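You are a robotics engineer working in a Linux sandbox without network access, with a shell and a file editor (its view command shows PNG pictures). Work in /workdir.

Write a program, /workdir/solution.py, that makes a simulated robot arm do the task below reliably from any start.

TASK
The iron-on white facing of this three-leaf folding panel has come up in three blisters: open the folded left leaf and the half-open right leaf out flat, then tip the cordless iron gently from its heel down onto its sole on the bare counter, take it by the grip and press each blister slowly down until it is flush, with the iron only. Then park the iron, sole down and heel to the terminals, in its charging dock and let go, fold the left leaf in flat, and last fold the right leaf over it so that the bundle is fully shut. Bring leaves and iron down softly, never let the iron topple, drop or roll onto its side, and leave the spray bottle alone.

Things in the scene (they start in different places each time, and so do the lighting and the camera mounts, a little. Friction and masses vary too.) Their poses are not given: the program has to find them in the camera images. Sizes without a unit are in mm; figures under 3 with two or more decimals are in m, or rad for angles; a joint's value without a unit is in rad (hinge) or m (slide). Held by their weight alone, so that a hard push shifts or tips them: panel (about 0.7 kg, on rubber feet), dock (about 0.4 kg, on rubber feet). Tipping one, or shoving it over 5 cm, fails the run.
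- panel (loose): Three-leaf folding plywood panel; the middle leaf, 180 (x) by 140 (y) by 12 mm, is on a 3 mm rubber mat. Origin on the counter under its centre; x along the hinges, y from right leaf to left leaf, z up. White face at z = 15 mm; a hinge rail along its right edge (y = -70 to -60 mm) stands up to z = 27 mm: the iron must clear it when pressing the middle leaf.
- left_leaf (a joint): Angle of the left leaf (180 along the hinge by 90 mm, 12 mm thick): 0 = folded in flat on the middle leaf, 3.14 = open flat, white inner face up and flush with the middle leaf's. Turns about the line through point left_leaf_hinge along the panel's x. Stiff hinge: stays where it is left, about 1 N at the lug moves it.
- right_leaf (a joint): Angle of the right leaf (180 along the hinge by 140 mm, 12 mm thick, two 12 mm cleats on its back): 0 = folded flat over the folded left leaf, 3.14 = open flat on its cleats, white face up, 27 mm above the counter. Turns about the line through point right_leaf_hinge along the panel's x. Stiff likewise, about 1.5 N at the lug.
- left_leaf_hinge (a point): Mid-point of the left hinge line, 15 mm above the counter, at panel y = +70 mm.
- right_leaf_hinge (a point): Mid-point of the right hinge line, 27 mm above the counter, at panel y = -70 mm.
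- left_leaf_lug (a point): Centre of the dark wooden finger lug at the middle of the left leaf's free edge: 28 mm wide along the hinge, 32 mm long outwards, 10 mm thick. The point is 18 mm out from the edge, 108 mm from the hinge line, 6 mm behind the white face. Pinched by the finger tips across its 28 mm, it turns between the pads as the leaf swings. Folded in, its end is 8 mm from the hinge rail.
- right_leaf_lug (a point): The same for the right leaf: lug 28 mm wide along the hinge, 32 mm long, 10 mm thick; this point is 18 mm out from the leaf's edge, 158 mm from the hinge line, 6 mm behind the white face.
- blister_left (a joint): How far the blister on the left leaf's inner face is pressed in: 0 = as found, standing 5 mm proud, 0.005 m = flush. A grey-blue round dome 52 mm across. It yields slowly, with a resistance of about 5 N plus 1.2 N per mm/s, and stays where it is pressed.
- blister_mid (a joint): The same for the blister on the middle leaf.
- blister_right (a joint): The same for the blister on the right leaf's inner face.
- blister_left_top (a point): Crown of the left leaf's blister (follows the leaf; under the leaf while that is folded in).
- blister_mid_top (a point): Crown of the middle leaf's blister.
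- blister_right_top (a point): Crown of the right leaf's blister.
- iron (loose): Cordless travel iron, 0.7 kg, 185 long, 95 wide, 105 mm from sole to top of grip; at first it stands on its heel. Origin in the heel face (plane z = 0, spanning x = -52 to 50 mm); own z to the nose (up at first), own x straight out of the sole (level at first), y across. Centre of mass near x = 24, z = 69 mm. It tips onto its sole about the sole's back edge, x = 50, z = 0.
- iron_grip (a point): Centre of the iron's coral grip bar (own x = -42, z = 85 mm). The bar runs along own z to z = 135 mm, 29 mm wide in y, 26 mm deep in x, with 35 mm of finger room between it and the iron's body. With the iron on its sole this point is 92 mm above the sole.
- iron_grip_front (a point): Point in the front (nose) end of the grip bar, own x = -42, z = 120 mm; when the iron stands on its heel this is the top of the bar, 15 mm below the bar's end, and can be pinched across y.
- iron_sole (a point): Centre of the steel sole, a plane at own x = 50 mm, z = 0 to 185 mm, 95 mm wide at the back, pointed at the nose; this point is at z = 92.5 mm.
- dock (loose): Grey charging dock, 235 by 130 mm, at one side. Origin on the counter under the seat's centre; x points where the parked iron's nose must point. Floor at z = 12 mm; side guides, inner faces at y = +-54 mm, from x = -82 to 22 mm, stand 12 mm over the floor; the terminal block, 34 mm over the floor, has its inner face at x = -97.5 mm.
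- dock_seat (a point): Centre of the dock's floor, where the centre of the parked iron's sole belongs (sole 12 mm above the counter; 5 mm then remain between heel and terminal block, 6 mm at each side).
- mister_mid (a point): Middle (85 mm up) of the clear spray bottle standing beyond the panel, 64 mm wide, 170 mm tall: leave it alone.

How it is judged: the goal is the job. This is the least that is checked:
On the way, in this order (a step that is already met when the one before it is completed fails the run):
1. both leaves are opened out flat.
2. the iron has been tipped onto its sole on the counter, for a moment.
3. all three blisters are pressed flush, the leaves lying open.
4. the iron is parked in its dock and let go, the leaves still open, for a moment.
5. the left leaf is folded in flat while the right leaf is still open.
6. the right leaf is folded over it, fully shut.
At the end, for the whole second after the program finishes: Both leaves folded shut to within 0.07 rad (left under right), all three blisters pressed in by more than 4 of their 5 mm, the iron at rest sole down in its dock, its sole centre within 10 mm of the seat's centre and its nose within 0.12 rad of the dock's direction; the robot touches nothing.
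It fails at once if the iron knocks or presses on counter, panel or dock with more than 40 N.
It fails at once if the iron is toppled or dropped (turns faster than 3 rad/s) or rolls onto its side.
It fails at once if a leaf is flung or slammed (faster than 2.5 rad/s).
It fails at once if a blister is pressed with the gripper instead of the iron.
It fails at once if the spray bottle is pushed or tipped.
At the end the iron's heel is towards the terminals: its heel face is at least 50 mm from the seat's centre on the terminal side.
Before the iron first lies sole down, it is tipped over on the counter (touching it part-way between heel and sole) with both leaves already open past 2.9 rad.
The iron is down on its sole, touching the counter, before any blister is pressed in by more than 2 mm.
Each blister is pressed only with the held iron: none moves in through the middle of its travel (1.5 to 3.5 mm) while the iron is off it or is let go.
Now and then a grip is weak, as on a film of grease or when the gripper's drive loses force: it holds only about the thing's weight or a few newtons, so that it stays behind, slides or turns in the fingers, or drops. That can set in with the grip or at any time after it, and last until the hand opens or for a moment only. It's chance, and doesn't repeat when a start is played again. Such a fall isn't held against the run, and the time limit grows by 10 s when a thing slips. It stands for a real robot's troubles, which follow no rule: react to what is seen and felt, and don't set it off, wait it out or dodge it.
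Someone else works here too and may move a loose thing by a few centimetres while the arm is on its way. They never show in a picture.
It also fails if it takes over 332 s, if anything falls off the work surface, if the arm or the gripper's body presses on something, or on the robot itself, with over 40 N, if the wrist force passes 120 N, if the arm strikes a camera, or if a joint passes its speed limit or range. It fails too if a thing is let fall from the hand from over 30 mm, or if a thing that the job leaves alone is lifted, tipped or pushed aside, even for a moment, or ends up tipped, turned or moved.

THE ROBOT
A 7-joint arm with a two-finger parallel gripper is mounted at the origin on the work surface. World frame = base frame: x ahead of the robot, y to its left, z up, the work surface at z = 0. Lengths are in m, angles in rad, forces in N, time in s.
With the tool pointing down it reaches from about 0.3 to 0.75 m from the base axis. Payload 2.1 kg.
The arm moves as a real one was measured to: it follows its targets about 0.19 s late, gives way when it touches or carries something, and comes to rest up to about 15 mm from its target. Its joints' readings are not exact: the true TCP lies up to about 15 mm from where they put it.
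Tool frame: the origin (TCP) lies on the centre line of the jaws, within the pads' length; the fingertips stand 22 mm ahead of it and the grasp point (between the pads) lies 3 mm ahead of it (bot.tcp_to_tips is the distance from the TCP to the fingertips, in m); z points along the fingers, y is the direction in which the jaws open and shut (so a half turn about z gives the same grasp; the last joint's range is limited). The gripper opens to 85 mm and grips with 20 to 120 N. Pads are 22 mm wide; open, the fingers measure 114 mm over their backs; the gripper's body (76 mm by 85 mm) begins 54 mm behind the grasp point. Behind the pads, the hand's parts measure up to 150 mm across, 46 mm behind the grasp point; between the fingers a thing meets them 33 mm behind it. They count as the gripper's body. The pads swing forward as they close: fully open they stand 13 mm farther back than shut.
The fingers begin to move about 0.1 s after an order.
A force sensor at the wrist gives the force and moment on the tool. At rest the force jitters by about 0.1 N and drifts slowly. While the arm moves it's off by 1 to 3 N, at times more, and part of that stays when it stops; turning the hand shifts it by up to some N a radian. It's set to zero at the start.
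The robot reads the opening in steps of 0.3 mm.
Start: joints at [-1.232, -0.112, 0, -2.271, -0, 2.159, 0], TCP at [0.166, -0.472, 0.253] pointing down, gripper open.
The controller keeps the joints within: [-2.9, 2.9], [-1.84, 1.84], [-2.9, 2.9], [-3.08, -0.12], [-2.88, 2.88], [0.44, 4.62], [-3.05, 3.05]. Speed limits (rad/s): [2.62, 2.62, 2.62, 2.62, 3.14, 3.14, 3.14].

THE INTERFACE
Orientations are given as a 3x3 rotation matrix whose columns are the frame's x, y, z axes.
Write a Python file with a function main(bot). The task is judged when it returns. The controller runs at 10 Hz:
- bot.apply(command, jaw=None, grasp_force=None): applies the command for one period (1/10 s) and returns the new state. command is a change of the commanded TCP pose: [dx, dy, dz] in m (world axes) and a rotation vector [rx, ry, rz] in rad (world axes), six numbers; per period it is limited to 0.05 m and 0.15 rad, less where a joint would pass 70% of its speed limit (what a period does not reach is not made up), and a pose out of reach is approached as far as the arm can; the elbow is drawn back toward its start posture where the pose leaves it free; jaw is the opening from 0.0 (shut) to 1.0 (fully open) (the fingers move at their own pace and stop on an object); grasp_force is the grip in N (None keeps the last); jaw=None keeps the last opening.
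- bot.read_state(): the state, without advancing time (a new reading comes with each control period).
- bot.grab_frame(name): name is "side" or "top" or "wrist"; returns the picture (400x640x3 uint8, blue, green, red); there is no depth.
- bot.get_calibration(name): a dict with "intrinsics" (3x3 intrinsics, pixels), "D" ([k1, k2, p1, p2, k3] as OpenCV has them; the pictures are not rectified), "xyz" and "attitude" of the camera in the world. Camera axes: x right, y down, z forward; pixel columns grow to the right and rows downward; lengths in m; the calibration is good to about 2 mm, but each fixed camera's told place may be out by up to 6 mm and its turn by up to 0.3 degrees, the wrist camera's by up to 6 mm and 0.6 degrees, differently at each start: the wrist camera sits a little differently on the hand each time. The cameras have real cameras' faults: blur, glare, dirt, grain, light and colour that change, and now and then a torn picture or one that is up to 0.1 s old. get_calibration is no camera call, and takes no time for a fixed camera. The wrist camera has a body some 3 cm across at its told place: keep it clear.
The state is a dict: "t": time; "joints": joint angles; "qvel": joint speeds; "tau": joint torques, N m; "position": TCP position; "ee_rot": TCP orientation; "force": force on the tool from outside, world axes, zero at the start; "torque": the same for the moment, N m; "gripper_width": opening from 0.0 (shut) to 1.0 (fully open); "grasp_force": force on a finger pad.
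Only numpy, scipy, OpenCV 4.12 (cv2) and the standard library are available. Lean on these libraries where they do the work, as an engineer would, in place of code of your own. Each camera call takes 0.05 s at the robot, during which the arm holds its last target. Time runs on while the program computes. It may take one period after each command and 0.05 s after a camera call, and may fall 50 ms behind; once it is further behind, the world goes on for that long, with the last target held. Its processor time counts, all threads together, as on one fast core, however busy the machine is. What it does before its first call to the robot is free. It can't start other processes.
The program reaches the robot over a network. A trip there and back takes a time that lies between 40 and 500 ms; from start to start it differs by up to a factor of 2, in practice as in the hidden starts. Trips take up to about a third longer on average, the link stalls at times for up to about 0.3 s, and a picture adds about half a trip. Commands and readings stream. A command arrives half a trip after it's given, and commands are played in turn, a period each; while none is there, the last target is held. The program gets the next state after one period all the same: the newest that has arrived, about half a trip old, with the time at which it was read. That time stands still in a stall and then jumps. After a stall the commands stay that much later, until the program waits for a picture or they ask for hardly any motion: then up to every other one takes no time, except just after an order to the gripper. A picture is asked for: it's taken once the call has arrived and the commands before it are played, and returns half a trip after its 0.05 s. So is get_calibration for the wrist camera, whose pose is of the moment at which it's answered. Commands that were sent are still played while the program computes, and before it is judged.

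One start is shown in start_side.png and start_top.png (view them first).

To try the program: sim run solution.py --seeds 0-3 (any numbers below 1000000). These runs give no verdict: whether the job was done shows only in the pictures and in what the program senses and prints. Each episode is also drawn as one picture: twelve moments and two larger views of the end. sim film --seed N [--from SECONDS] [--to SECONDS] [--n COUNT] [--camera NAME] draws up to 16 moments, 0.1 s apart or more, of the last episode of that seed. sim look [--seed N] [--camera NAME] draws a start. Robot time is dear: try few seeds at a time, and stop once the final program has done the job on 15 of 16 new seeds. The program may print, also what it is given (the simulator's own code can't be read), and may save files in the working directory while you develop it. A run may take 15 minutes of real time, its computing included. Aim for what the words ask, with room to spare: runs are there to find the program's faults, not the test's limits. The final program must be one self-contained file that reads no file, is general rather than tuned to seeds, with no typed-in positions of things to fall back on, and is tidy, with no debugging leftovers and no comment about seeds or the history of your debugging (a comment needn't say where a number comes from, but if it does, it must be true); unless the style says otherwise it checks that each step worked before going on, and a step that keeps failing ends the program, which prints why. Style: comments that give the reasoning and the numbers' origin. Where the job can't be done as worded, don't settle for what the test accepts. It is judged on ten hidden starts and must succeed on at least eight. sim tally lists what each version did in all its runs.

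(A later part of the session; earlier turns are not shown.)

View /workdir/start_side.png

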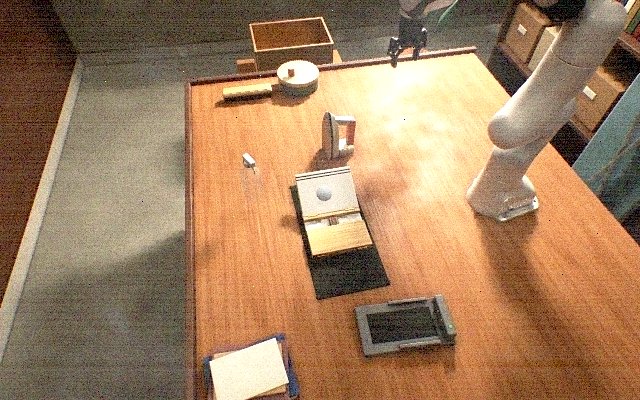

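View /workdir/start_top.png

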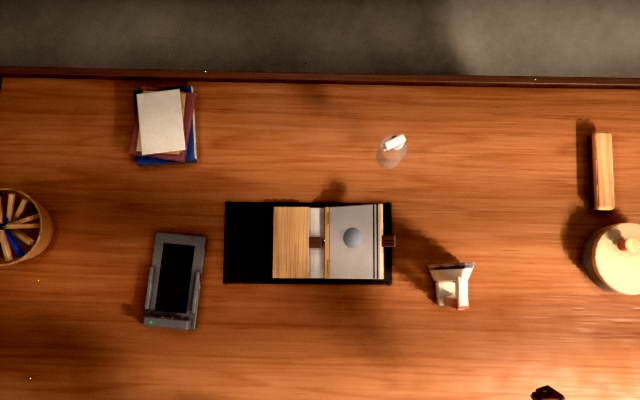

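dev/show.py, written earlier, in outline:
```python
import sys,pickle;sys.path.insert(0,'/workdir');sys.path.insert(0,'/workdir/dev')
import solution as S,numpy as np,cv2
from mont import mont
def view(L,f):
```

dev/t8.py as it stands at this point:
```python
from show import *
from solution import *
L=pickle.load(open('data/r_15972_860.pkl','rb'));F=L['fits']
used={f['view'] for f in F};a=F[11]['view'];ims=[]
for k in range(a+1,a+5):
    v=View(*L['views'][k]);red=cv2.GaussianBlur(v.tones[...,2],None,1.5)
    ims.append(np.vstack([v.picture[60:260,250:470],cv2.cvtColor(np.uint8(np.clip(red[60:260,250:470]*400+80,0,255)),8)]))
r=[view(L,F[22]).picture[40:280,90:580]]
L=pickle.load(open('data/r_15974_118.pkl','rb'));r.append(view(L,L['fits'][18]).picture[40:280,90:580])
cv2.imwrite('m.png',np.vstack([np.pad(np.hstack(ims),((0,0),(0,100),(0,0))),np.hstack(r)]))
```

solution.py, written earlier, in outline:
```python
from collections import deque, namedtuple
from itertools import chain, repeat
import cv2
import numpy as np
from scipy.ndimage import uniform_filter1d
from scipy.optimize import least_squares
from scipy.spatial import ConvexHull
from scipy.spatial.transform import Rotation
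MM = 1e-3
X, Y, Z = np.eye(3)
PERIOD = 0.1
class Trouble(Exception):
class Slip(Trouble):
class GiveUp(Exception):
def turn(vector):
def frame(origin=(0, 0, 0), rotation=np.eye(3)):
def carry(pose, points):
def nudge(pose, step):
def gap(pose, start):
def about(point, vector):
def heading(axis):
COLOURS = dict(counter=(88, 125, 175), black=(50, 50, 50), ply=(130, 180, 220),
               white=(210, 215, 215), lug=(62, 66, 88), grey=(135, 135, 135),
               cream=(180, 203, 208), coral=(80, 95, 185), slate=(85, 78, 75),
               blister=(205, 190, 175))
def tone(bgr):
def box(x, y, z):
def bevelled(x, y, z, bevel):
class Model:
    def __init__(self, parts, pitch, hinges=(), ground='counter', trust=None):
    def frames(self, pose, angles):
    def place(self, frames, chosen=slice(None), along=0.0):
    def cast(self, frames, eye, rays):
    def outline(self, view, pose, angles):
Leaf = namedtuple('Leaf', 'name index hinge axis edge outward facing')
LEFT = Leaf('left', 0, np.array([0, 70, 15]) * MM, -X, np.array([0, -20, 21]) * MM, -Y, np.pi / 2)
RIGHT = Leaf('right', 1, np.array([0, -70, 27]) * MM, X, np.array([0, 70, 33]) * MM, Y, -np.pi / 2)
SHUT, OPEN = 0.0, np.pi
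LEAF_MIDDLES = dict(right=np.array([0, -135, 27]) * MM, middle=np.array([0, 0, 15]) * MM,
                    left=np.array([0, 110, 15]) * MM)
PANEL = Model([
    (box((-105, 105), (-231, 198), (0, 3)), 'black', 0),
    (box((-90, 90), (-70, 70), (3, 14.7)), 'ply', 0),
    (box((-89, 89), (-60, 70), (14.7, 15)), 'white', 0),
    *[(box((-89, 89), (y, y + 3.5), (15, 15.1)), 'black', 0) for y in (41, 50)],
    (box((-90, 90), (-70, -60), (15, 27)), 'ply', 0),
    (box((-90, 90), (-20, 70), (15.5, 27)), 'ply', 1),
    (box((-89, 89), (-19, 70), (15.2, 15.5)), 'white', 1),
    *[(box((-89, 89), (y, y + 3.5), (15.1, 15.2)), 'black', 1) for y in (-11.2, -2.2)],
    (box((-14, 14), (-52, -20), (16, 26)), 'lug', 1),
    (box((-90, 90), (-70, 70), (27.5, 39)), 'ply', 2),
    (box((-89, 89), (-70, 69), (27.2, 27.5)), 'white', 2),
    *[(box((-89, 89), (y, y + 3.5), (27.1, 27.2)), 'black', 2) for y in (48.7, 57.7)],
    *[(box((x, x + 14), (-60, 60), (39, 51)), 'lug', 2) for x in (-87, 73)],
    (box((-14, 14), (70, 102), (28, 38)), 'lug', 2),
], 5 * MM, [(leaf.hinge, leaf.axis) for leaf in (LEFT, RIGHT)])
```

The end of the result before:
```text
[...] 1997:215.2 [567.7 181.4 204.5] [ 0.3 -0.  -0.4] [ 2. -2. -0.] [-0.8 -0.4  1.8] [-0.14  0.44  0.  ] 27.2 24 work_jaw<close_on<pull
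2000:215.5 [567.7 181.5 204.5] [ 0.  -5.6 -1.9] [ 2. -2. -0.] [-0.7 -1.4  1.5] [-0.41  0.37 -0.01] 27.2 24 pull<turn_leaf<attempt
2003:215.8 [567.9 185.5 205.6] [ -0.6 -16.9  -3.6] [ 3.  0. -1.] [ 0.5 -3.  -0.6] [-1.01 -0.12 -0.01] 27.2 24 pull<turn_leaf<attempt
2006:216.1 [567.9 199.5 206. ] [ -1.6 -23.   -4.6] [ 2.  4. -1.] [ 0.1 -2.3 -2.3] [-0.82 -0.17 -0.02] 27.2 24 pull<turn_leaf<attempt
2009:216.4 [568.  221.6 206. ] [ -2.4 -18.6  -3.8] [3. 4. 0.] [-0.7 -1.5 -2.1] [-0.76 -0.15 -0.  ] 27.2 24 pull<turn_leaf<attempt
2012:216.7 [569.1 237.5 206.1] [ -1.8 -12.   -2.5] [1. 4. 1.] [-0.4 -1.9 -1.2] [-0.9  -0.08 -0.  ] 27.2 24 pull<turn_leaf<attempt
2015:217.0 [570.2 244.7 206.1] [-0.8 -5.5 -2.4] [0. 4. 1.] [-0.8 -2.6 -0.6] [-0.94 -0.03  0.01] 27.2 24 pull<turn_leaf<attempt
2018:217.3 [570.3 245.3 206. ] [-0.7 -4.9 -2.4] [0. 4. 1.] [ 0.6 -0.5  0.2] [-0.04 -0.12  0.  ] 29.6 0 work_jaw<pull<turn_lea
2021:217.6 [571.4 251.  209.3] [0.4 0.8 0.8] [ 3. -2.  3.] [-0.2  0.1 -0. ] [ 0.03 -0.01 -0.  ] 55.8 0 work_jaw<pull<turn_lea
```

```bash
cd /workdir && cat dev/mont.py; python3 - <<'E'
import sys,pickle;sys.path.insert(0,'.');sys.path.insert(0,'dev')
import numpy as np,cv2
from mont import mont
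ims=[]
for n,ids in (('r_15972_860',None),('r_15974_118',None)):
    L=pickle.load(open(f'data/{n}.pkl','rb'))
    f=[x for x in L['fits'] if 'take_iron' in x['who']][0]
    print(n,f['view'],len(L['views']),[(x['view'],x['model']) for x in L['fits']])
    for k in (1,2,4): ims.append(L['views'][f['view']+k][0])
mont(ims,3,'m.png')
E
```

View /workdir/m.png

```text
import pickle,sys,cv2,numpy as np
def mont(ims,cols=3,out='m.png'):
    ims=list(ims)
    while len(ims)%cols: ims.append(ims[0]*0)
    cv2.imwrite(out,np.vstack([np.hstack(ims[i:i+cols]) for i in range(0,len(ims),cols)]))
if __name__=='__main__':
    shots,log=pickle.load(open(sys.argv[1],'rb'))
    mont([s['im'] for s in shots][1:],out=sys.argv[2])
r_15972_860 9 35 [(0, 'other'), (1, 'PANEL'), (1, 'IRON'), (1, 'DOCK'), (2, 'PANEL'), (3, 'PANEL'), (4, 'PANEL'), (5, 'PANEL'), (6, 'PANEL'), (7, 'IRON'), (8, 'IRON'), (9, 'IRON'), (11, 'PANEL'), (14, 'IRON'), (15, 'IRON'), (16, 'IRON'), (18, 'PANEL'), (19, 'PANEL'), (20, 'DOCK'), (21, 'DOCK'), (22, 'IRON'), (22, 'DOCK'), (23, 'PANEL'), (24, 'PANEL'), (25, 'PANEL'), (26, 'PANEL'), (27, 'PANEL'), (28, 'PANEL'), (29, 'PANEL'), (30, 'PANEL'), (31, 'PANEL'), (32, 'PANEL'), (33, 'PANEL'), (34, 'PANEL')]
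r_15974_118 8 29 [(0, 'other'), (1, 'PANEL'), (1, 'IRON'), (1, 'DOCK'), (2, 'PANEL'), (3, 'PANEL'), (4, 'PANEL'), (5, 'PANEL'), (6, 'IRON'), (7, 'IRON'), (8, 'IRON'), (10, 'PANEL'), (11, 'PANEL'), (12, 'PANEL'), (13, 'DOCK'), (14, 'DOCK'), (15, 'IRON'), (15, 'DOCK'), (16, 'PANEL'), (17, 'PANEL'), (18, 'PANEL'), (19, 'PANEL'), (20, 'PANEL'), (21, 'PANEL'), (22, 'PANEL'), (23, 'PANEL'), (24, 'PANEL'), (25, 'PANEL'), (26, 'PANEL'), (27, 'PANEL'), (28, 'PANEL')]
```

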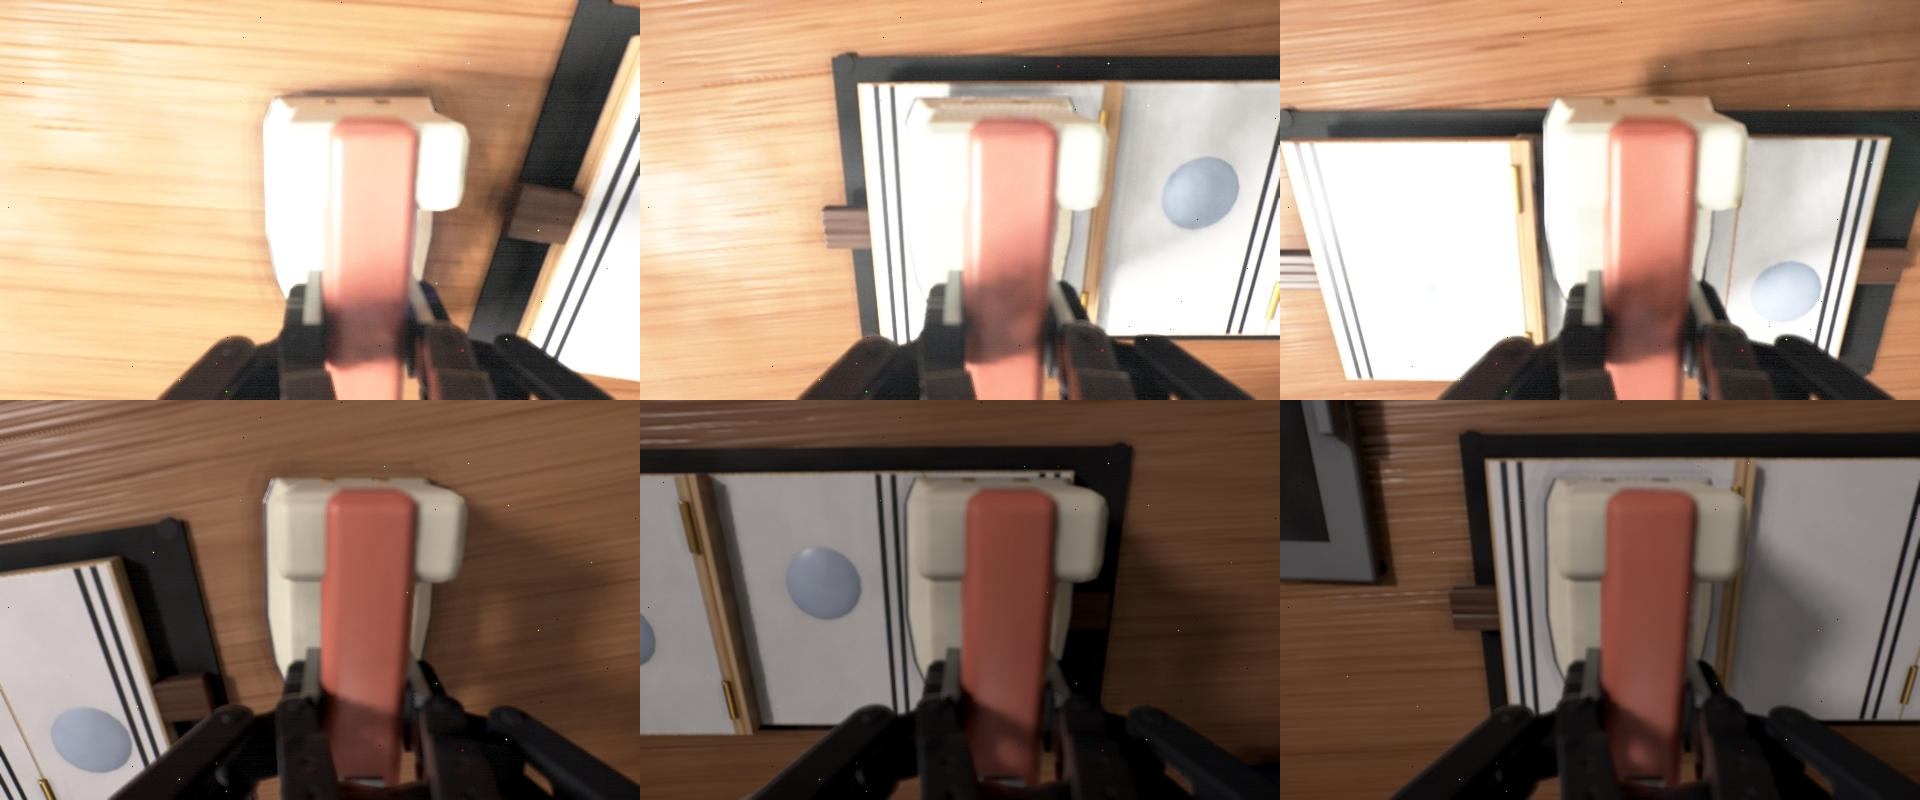

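```bash
cd /workdir && cat > dev/t8.py <<'E'
import sys,pickle;sys.path.insert(0,'.');sys.path.insert(0,'dev')
import numpy as np,cv2,solution as S
from solution import *
from show import draw,mont
np.set_printoptions(precision=2,suppress=True,linewidth=200)
BAR=Model(IRON_PARTS[3:4],2*MM,ground='cream',trust=lambda x,y,z:z<45)
ims=[]
for n in sys.argv[1:]:
    L=pickle.load(open(n,'rb'))
    held=[f for f in L['fits'] if ('press' in f['who'] and 'take' not in f['who']) or 'park<att' in f['who'] and 'check' not in f['who']]
    if not held: continue
    f0=[x for x in L['fits'] if 'take_iron' in x['who']][0]
    mount=np.linalg.inv(held[0]['hand'])@L['views'][held[0]['view']][2]
    H=frame([0,0,tip_reach(.029)-.019],FLIP@ON_SOLE)@frame(-GRIP)
    ids=sorted(set([f0['view']+1]+[f['view'] for f in held]))
    print(n)
    for i in ids:
        v=View(*L['views'][i][:2],mount)
        _,p,_=search(BAR,v,[(H,())],8*MM,2)
        q,p,_=refine(BAR,v,p,(),np.r_[.01,.003,.01,.002,.002,.02])
        c=v.project(carry(p,np.array([[-52,-14,-3],[-52,14,-3],[-52,-14,40],[-52,14,40]])*MM))
        print(i,round(q,2),gap(p,H)[:3]*1000,c.ravel())
        ims.append(draw(BAR,v,p,())[50:350,200:520])
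mont(ims,6,'m.png')
E
python3 dev/t8.py data/r_*.pkl
```

View /workdir/m.png

```text
data/r_15010_743.pkl
12 0.78 [ 1.5  -1.39  5.53] [322.18  97.17 415.65  96.4  323.53 229.05 407.06 228.43]
13 0.78 [ 1.22 -1.51  4.74] [322.82  95.37 416.87  96.94 320.99 228.36 404.97 229.6 ]
21 0.41 [4.65 2.6  3.5 ] [308.76 108.69 402.93 107.98 311.48 240.21 395.55 239.63]
22 0.51 [ 8.84  4.42 -6.08] [301.09 127.63 401.9  127.06 304.61 265.25 393.94 264.79]
23 0.41 [ 2.58  4.52 -6.75] [300.12 104.95 403.46 104.22 303.99 248.22 395.3  247.65]
24 0.5 [ 8.84  4.3  -6.61] [301.45 127.74 402.72 127.5  304.49 265.92 394.19 265.73]
25 0.52 [ 8.63  4.24 -6.47] [301.69 126.89 402.89 126.72 304.6  265.09 394.24 264.95]
26 0.46 [-2.97  0.68  3.5 ] [315.21  80.95 411.35  82.42 314.37 218.13 400.01 219.29]
27 0.47 [-2.91  0.69  2.8 ] [315.13  81.38 411.83  82.62 314.59 219.2  400.68 220.18]
28 0.46 [-2.86  0.53  2.92] [315.68  81.59 412.28  82.71 315.24 219.24 401.24 220.13]
31 0.76 [ 5.77  0.37 11.45] [316.88 109.36 405.09 109.21 317.93 233.35 397.21 233.22]
32 0.76 [ 5.81  0.45 11.02] [316.62 109.58 405.1  109.53 317.56 233.91 397.06 233.86]
33 0.44 [-3.88 -0.15 -5.69] [317.27  79.93 421.71  79.22 319.12 227.48 411.28 226.92]
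34 0.41 [-2.61 -0.16 -6.06] [317.22  85.19 421.61  84.03 319.67 232.   411.79 231.09]
35 0.43 [-2.07 -0.55 -6.08] [318.79  86.8  422.99  86.57 319.84 233.29 411.82 233.1 ]
38 0.76 [ 5.72  0.51 11.54] [316.41 109.33 404.57 108.85 317.95 233.25 397.2  232.86]
39 0.76 [ 5.82  0.53 11.17] [316.34 109.63 404.73 109.4  317.54 233.82 396.97 233.64]
42 0.74 [ 5.7   0.14 11.12] [317.65 108.98 406.08 109.41 317.83 233.33 397.29 233.67]
43 0.75 [ 5.53  0.29 10.59] [317.13 108.73 405.96 108.96 317.63 233.59 397.4  233.77]
44 0.48 [-6.17 -0.41 -4.15] [318.35  70.2  422.05  70.7  318.51 218.1  410.11 218.48]
45 0.4 [-4.92 -1.22 -4.33] [321.44  74.8  424.87  75.93 320.41 221.87 411.79 222.75]
data/r_15731_860.pkl
10 0.52 [4.95 0.48 6.2 ] [321.69 126.63 417.97 124.2  325.37 258.67 411.14 256.74]
11 0.54 [4.7  0.45 5.82] [321.91 125.51 418.55 123.97 324.34 258.19 410.39 256.97]
13 0.54 [4.75 0.42 5.88] [322.03 125.6  418.6  124.16 324.33 258.21 410.33 257.06]
15 0.54 [4.75 0.43 5.83] [321.95 125.64 418.57 124.14 324.34 258.29 410.37 257.09]
17 0.54 [4.69 0.42 5.93] [322.03 125.37 418.58 123.92 324.34 257.97 410.32 256.82]
data/r_15732_86.pkl
9 0.73 [5.6  0.76 0.4 ] [299.16 127.87 399.05 125.25 305.64 264.21 394.27 262.14]
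10 0.73 [ 5.48  0.93 -0.18] [298.45 127.64 398.87 125.21 304.76 264.67 393.8  262.76]
12 0.73 [5.6  0.71 0.83] [299.49 127.43 399.01 125.18 305.42 263.41 393.76 261.63]
14 0.73 [5.59 0.74 0.63] [299.31 127.49 399.01 125.26 305.23 263.67 393.71 261.91]
16 0.75 [5.56 0.7  0.82] [299.51 127.31 399.05 125.01 305.51 263.32 393.86 261.5 ]
data/r_15972_860.pkl
10 0.53 [5.28 0.38 4.38] [322.06 128.55 419.73 126.49 325.21 262.11 412.08 260.47]
11 0.55 [ 6.02 -2.03  7.2 ] [330.77 127.59 425.8  129.79 327.14 258.4  411.9  260.16]
18 0.64 [ 4.87 -1.45  6.11] [328.44 125.6  424.81 124.88 329.07 257.98 414.89 257.41]
19 0.65 [4.1  0.35 0.29] [322.13 126.23 423.63 124.83 324.37 264.75 414.25 263.64]
20 0.57 [4.33 0.55 0.54] [321.35 127.17 422.57 125.24 324.39 265.2  414.06 263.68]
21 0.61 [4.35 0.68 0.01] [320.89 127.49 422.56 125.6  323.93 266.04 413.95 264.56]
data/r_15974_118.pkl
9 0.79 [ 3.74 -1.53  7.21] [325.76  95.14 419.61  94.4  326.69 227.68 410.51 227.09]
10 0.74 [ 3.51 -2.1   2.03] [328.27  93.32 426.02  97.25 322.71 231.43 409.64 234.54]
11 0.78 [ 3.75 -2.18  6.85] [328.43  92.81 422.28  96.99 322.52 226.07 406.35 229.41]
12 0.76 [ 3.68 -2.3   1.84] [329.09  93.41 426.85  98.56 321.82 231.63 408.76 235.71]
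13 0.7 [ 3.49 -2.27  0.86] [329.01  92.99 427.64  98.04 321.88 232.35 409.51 236.35]
14 0.68 [ 3.52 -2.31  0.82] [329.09  93.25 427.77  98.04 322.29 232.62 409.96 236.42]
```

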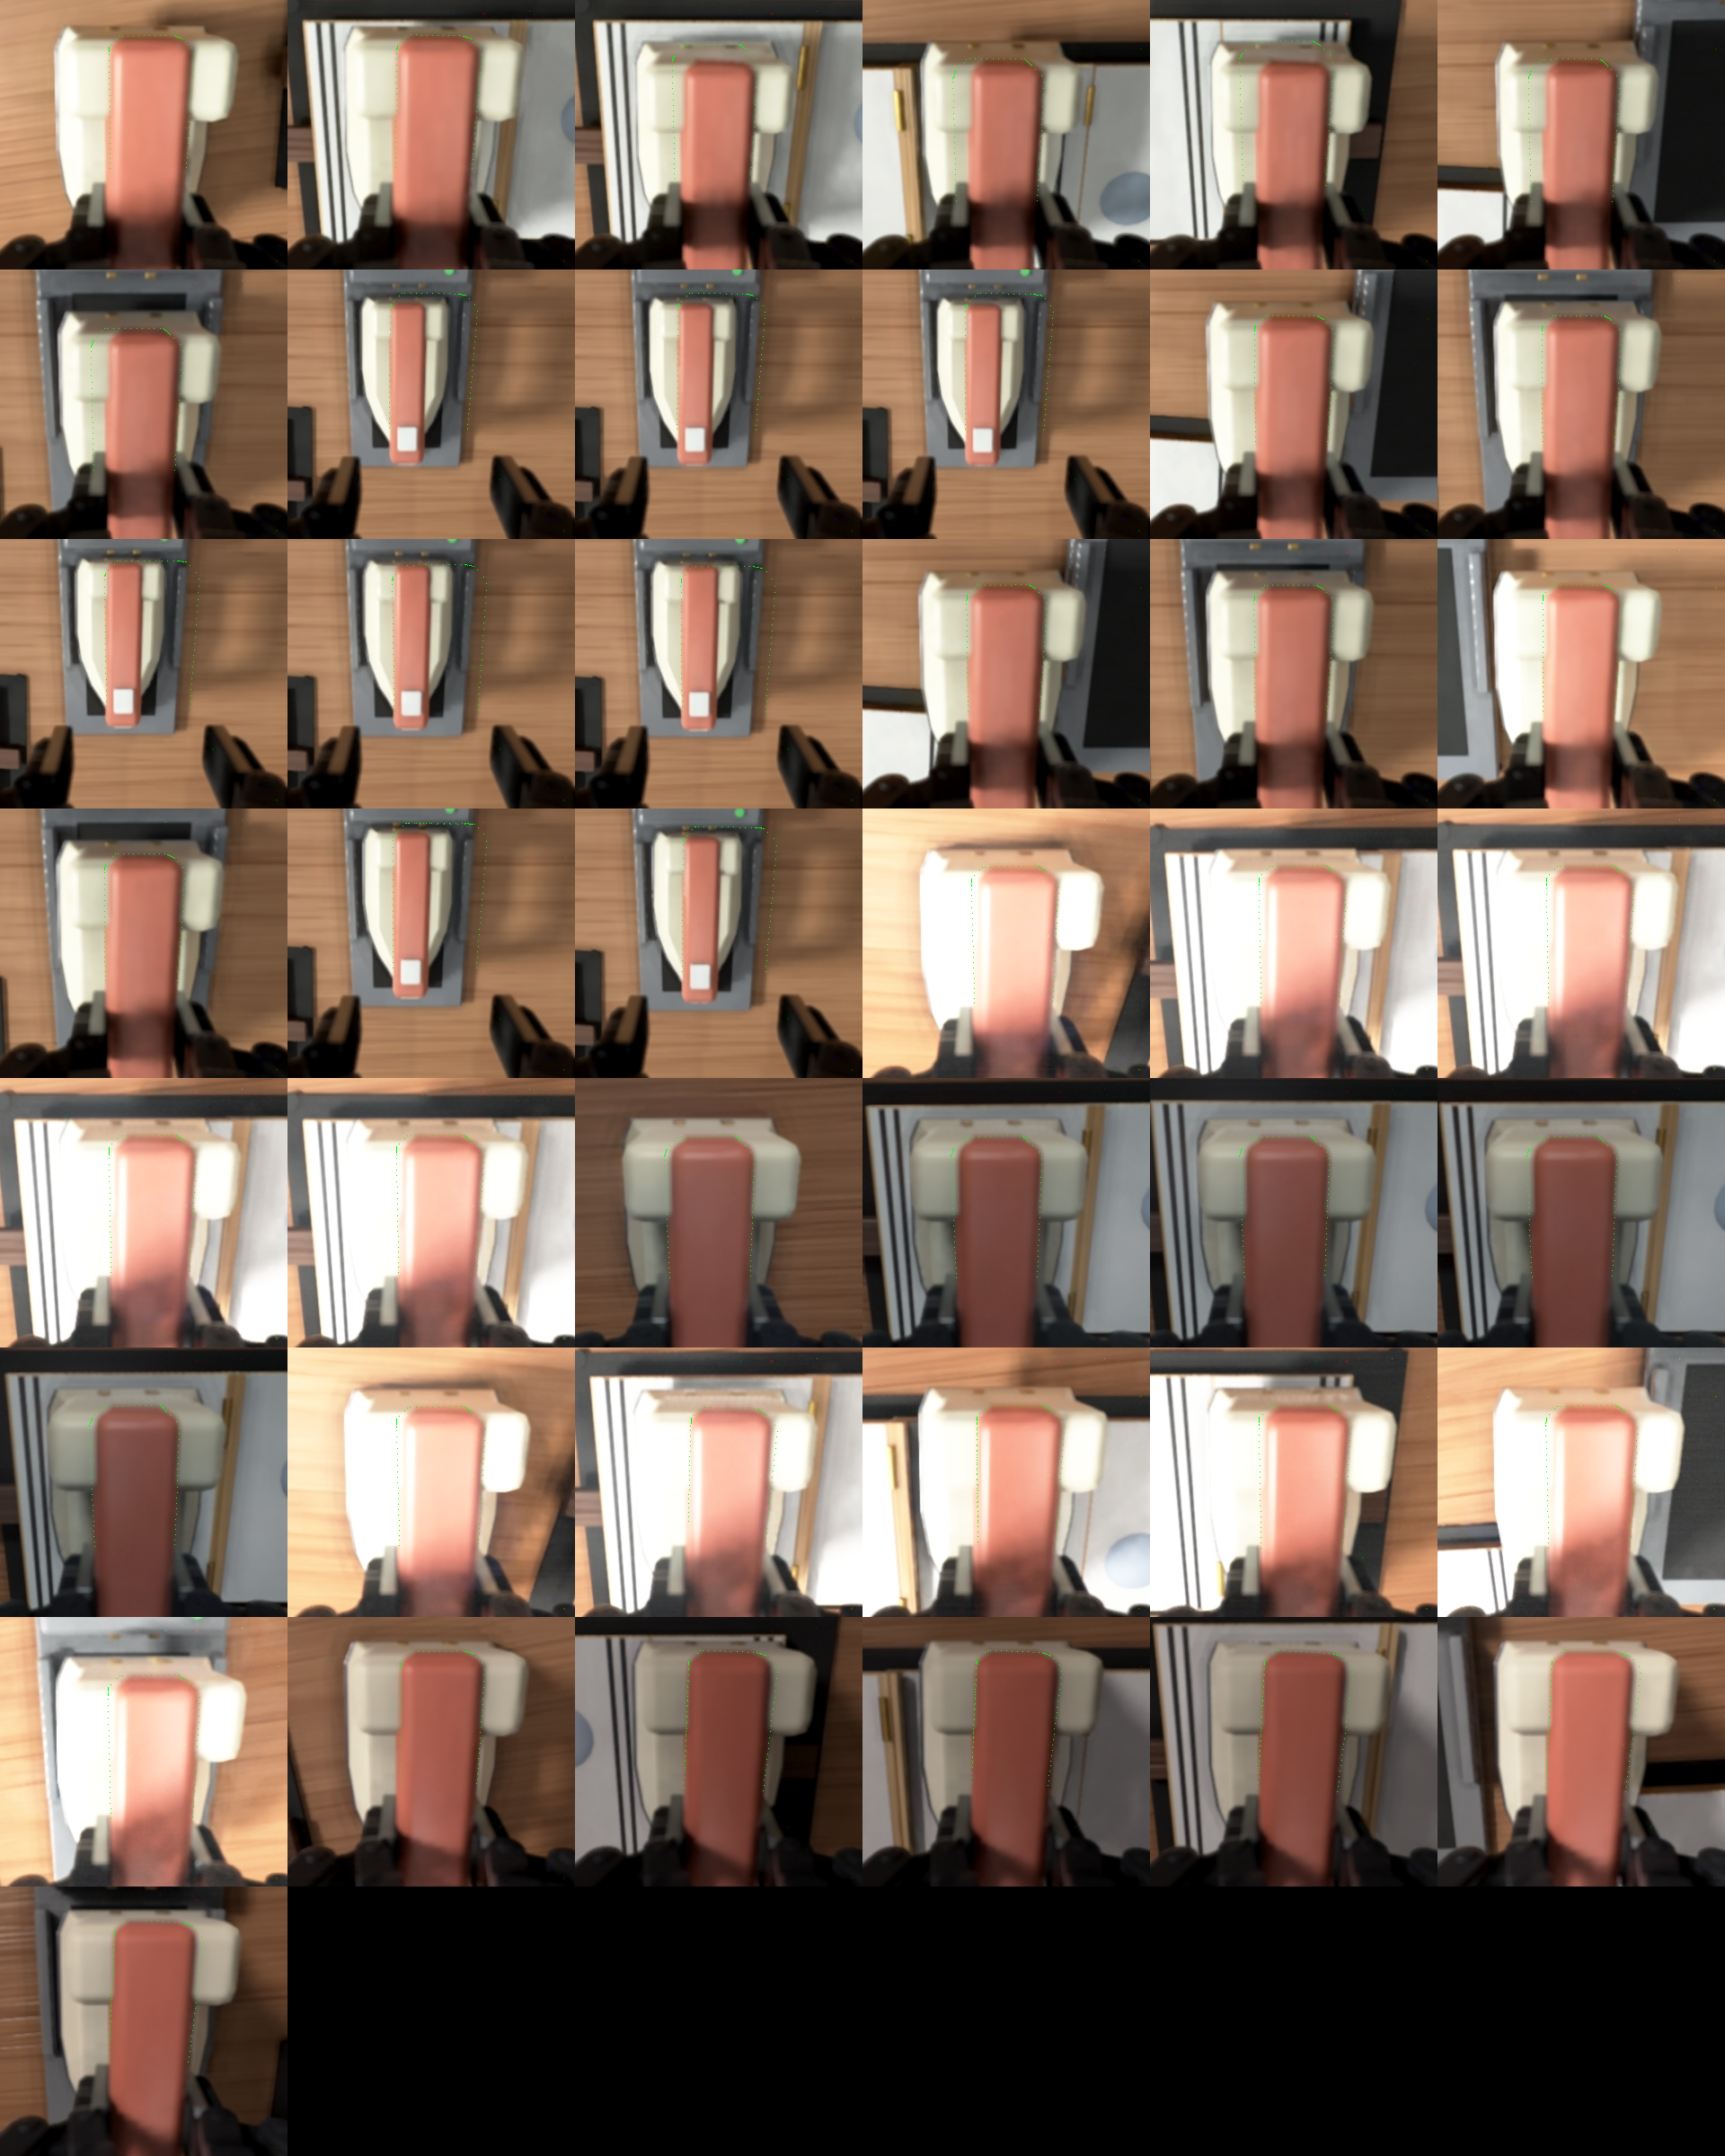

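```bash
cd /workdir && cat > dev/t8.py <<'E'
import sys,pickle;sys.path.insert(0,'.');sys.path.insert(0,'dev')
import numpy as np,cv2,solution as S
from solution import *
np.set_printoptions(precision=3,suppress=True,linewidth=200)
def mask(v,H,w,sh):
    c=np.array(box([-55], (-24, 24), (-14, 42))) * MM
    x,y,width,height=cv2.boundingRect(np.int32(v.project(carry(H,c))))
    r=cv2.GaussianBlur(v.tones[max(y,0):y+height,x:x+width]@np.float32(w),None,1.5)
    body,bar=np.percentile(r[len(r)//2:],(15,85))
    shapes,_=cv2.findContours(np.uint8(r>body+(bar-body)*sh),cv2.RETR_EXTERNAL,cv2.CHAIN_APPROX_SIMPLE,offset=(x,max(y,0)))
    m=np.zeros_like(v.clear);cv2.fillConvexPoly(m,cv2.convexHull(max(shapes,key=cv2.contourArea)),1);return m
for n,ids in (('r_15010_743',[12,13,21,22,23]),('r_15731_860',[10,11,13,15,17]),('r_15732_86',[9,10,12,14,16]),('r_15972_860',[10,11,13]),('r_15972_860',[17,18,19,20,21]),('r_15974_118',[9,10,11,12,13,14])):
    L=pickle.load(open(f'data/{n}.pkl','rb'))
    held=[f for f in L['fits'] if ('press' in f['who'] and 'take' not in f['who'])]
    mount=np.linalg.inv(held[0]['hand'])@L['views'][held[0]['view']][2]
    H=frame([0,0,tip_reach(.029)-.019],FLIP@ON_SOLE)@frame(-GRIP)
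    vs=[View(*L['views'][i][:2],mount) for i in ids];print(n)
    for w,sh in (([0,0,1],.5),([0,1,1],.5),([0,1,1],.4),([0,1,1],.6),([0,.4,1],.5)):
        ms=[mask(v,H,w,sh) for v in vs]
        print('  ',w,sh,np.array([(m^ms[0]).sum()/ms[0].sum() for m in ms[1:]]),[np.array(cv2.boundingRect(m)) for m in ms][:3])
E
python3 dev/t8.py
```

```text
r_15010_743
   [0, 0, 1] 0.5 [0.02  0.283 0.285 0.283] [array([319,  91,  94, 151]), array([318,  90,  95, 152]), array([318, 116,  82, 126])]
   [0, 1, 1] 0.5 [0.491 0.64  0.049 0.637] [array([279,  51, 180, 191]), array([317,  88,  97, 154]), array([318, 116,  82, 126])]
   [0, 1, 1] 0.4 [0.48  0.633 0.045 0.629] [array([279,  51, 180, 191]), array([316,  85,  98, 157]), array([317, 115,  84, 127])]
   [0, 1, 1] 0.6 [0.03  0.306 0.283 0.297] [array([319,  87,  94, 155]), array([318,  89,  95, 153]), array([318, 117,  82, 125])]
   [0, 0.4, 1] 0.5 [0.02  0.295 0.28  0.289] [array([318,  88,  95, 154]), array([317,  89,  96, 153]), array([318, 116,  82, 126])]
r_15731_860
   [0, 0, 1] 0.5 [0.06  0.057 0.046 0.057] [array([333, 112,  86, 152]), array([331, 112,  87, 152]), array([331, 112,  87, 152])]
   [0, 1, 1] 0.5 [0.451 0.445 0.494 0.445] [array([284,  68, 189, 196]), array([294,  94, 132, 170]), array([284,  94, 141, 170])]
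   [0, 1, 1] 0.4 [0.198 0.193 0.201 0.195] [array([284,  68, 189, 196]), array([284,  93, 189, 171]), array([284,  92, 189, 172])]
   [0, 1, 1] 0.6 [0.608 0.606 0.609 0.605] [array([284,  68, 189, 196]), array([331, 109,  87, 155]), array([330, 109,  88, 155])]
   [0, 0.4, 1] 0.5 [0.601 0.601 0.603 0.6  ] [array([284,  68, 189, 196]), array([330, 110,  88, 154]), array([330, 110,  88, 154])]
r_15732_86
   [0, 0, 1] 0.5 [0.007 0.006 0.007 0.007] [array([302, 114,  97, 145]), array([302, 115,  97, 144]), array([302, 115,  97, 144])]
   [0, 1, 1] 0.5 [0.017 0.011 0.018 0.01 ] [array([303, 114,  97, 145]), array([302, 115,  97, 144]), array([303, 115,  96, 144])]
   [0, 1, 1] 0.4 [0.008 0.008 0.008 0.007] [array([302, 113,  98, 146]), array([302, 114,  98, 145]), array([302, 114,  98, 145])]
   [0, 1, 1] 0.6 [0.017 0.014 0.018 0.013] [array([304, 115,  95, 144]), array([303, 115,  95, 144]), array([303, 116,  95, 143])]
   [0, 0.4, 1] 0.5 [0.011 0.007 0.011 0.007] [array([303, 114,  96, 145]), array([302, 115,  97, 144]), array([303, 115,  96, 144])]
r_15972_860
   [0, 0, 1] 0.5 [0.063 0.086] [array([334, 114,  86, 150]), array([331, 114,  88, 150]), array([330, 115,  89, 149])]
   [0, 1, 1] 0.5 [0.61  0.163] [array([284,  68, 189, 196]), array([330, 112,  90, 152]), array([284,  68, 189, 196])]
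   [0, 1, 1] 0.4 [0.567 0.172] [array([284,  68, 189, 196]), array([326, 110, 108, 154]), array([284,  68, 189, 196])]
   [0, 1, 1] 0.6 [0.613 0.612] [array([284,  68, 189, 196]), array([330, 113,  89, 151]), array([330, 112,  88, 152])]
   [0, 0.4, 1] 0.5 [0.602 0.602] [array([284,  68, 189, 196]), array([330, 113,  90, 151]), array([329, 112,  90, 152])]
r_15972_860
   [0, 0, 1] 0.5 [0.016 0.012 0.007 0.016] [array([331, 112,  92, 152]), array([330, 113,  92, 151]), array([330, 112,  92, 152])]
   [0, 1, 1] 0.5 [0.026 0.529 0.191 0.535] [array([284,  68, 189, 196]), array([284,  68, 189, 196]), array([329, 110,  94, 154])]
   [0, 1, 1] 0.4 [0.05  0.291 0.111 0.505] [array([284,  68, 189, 196]), array([284,  68, 189, 196]), array([286,  96, 161, 168])]
   [0, 1, 1] 0.6 [0.541 0.54  0.194 0.543] [array([284,  68, 189, 196]), array([330, 110,  92, 154]), array([330, 111,  92, 153])]
   [0, 0.4, 1] 0.5 [0.019 0.014 0.01  0.017] [array([330, 109,  93, 155]), array([330, 111,  92, 153]), array([330, 111,  93, 153])]
r_15974_118
   [0, 0, 1] 0.5 [0.004 0.005 0.005 0.006 0.015] [array([321,  88,  96, 148]), array([321,  88,  96, 148]), array([321,  88,  96, 148])]
   [0, 1, 1] 0.5 [0.006 0.012 0.016 0.007 0.012] [array([321,  87,  96, 149]), array([321,  88,  96, 148]), array([321,  88,  96, 148])]
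   [0, 1, 1] 0.4 [0.015 0.019 0.023 0.017 0.022] [array([320,  86,  98, 150]), array([321,  87,  96, 149]), array([321,  87,  96, 149])]
   [0, 1, 1] 0.6 [0.012 0.016 0.021 0.013 0.016] [array([321,  88,  95, 148]), array([322,  89,  94, 147]), array([322,  89,  94, 147])]
   [0, 0.4, 1] 0.5 [0.006 0.006 0.008 0.008 0.017] [array([321,  88,  96, 148]), array([321,  88,  96, 148]), array([321,  88,  96, 148])]
```

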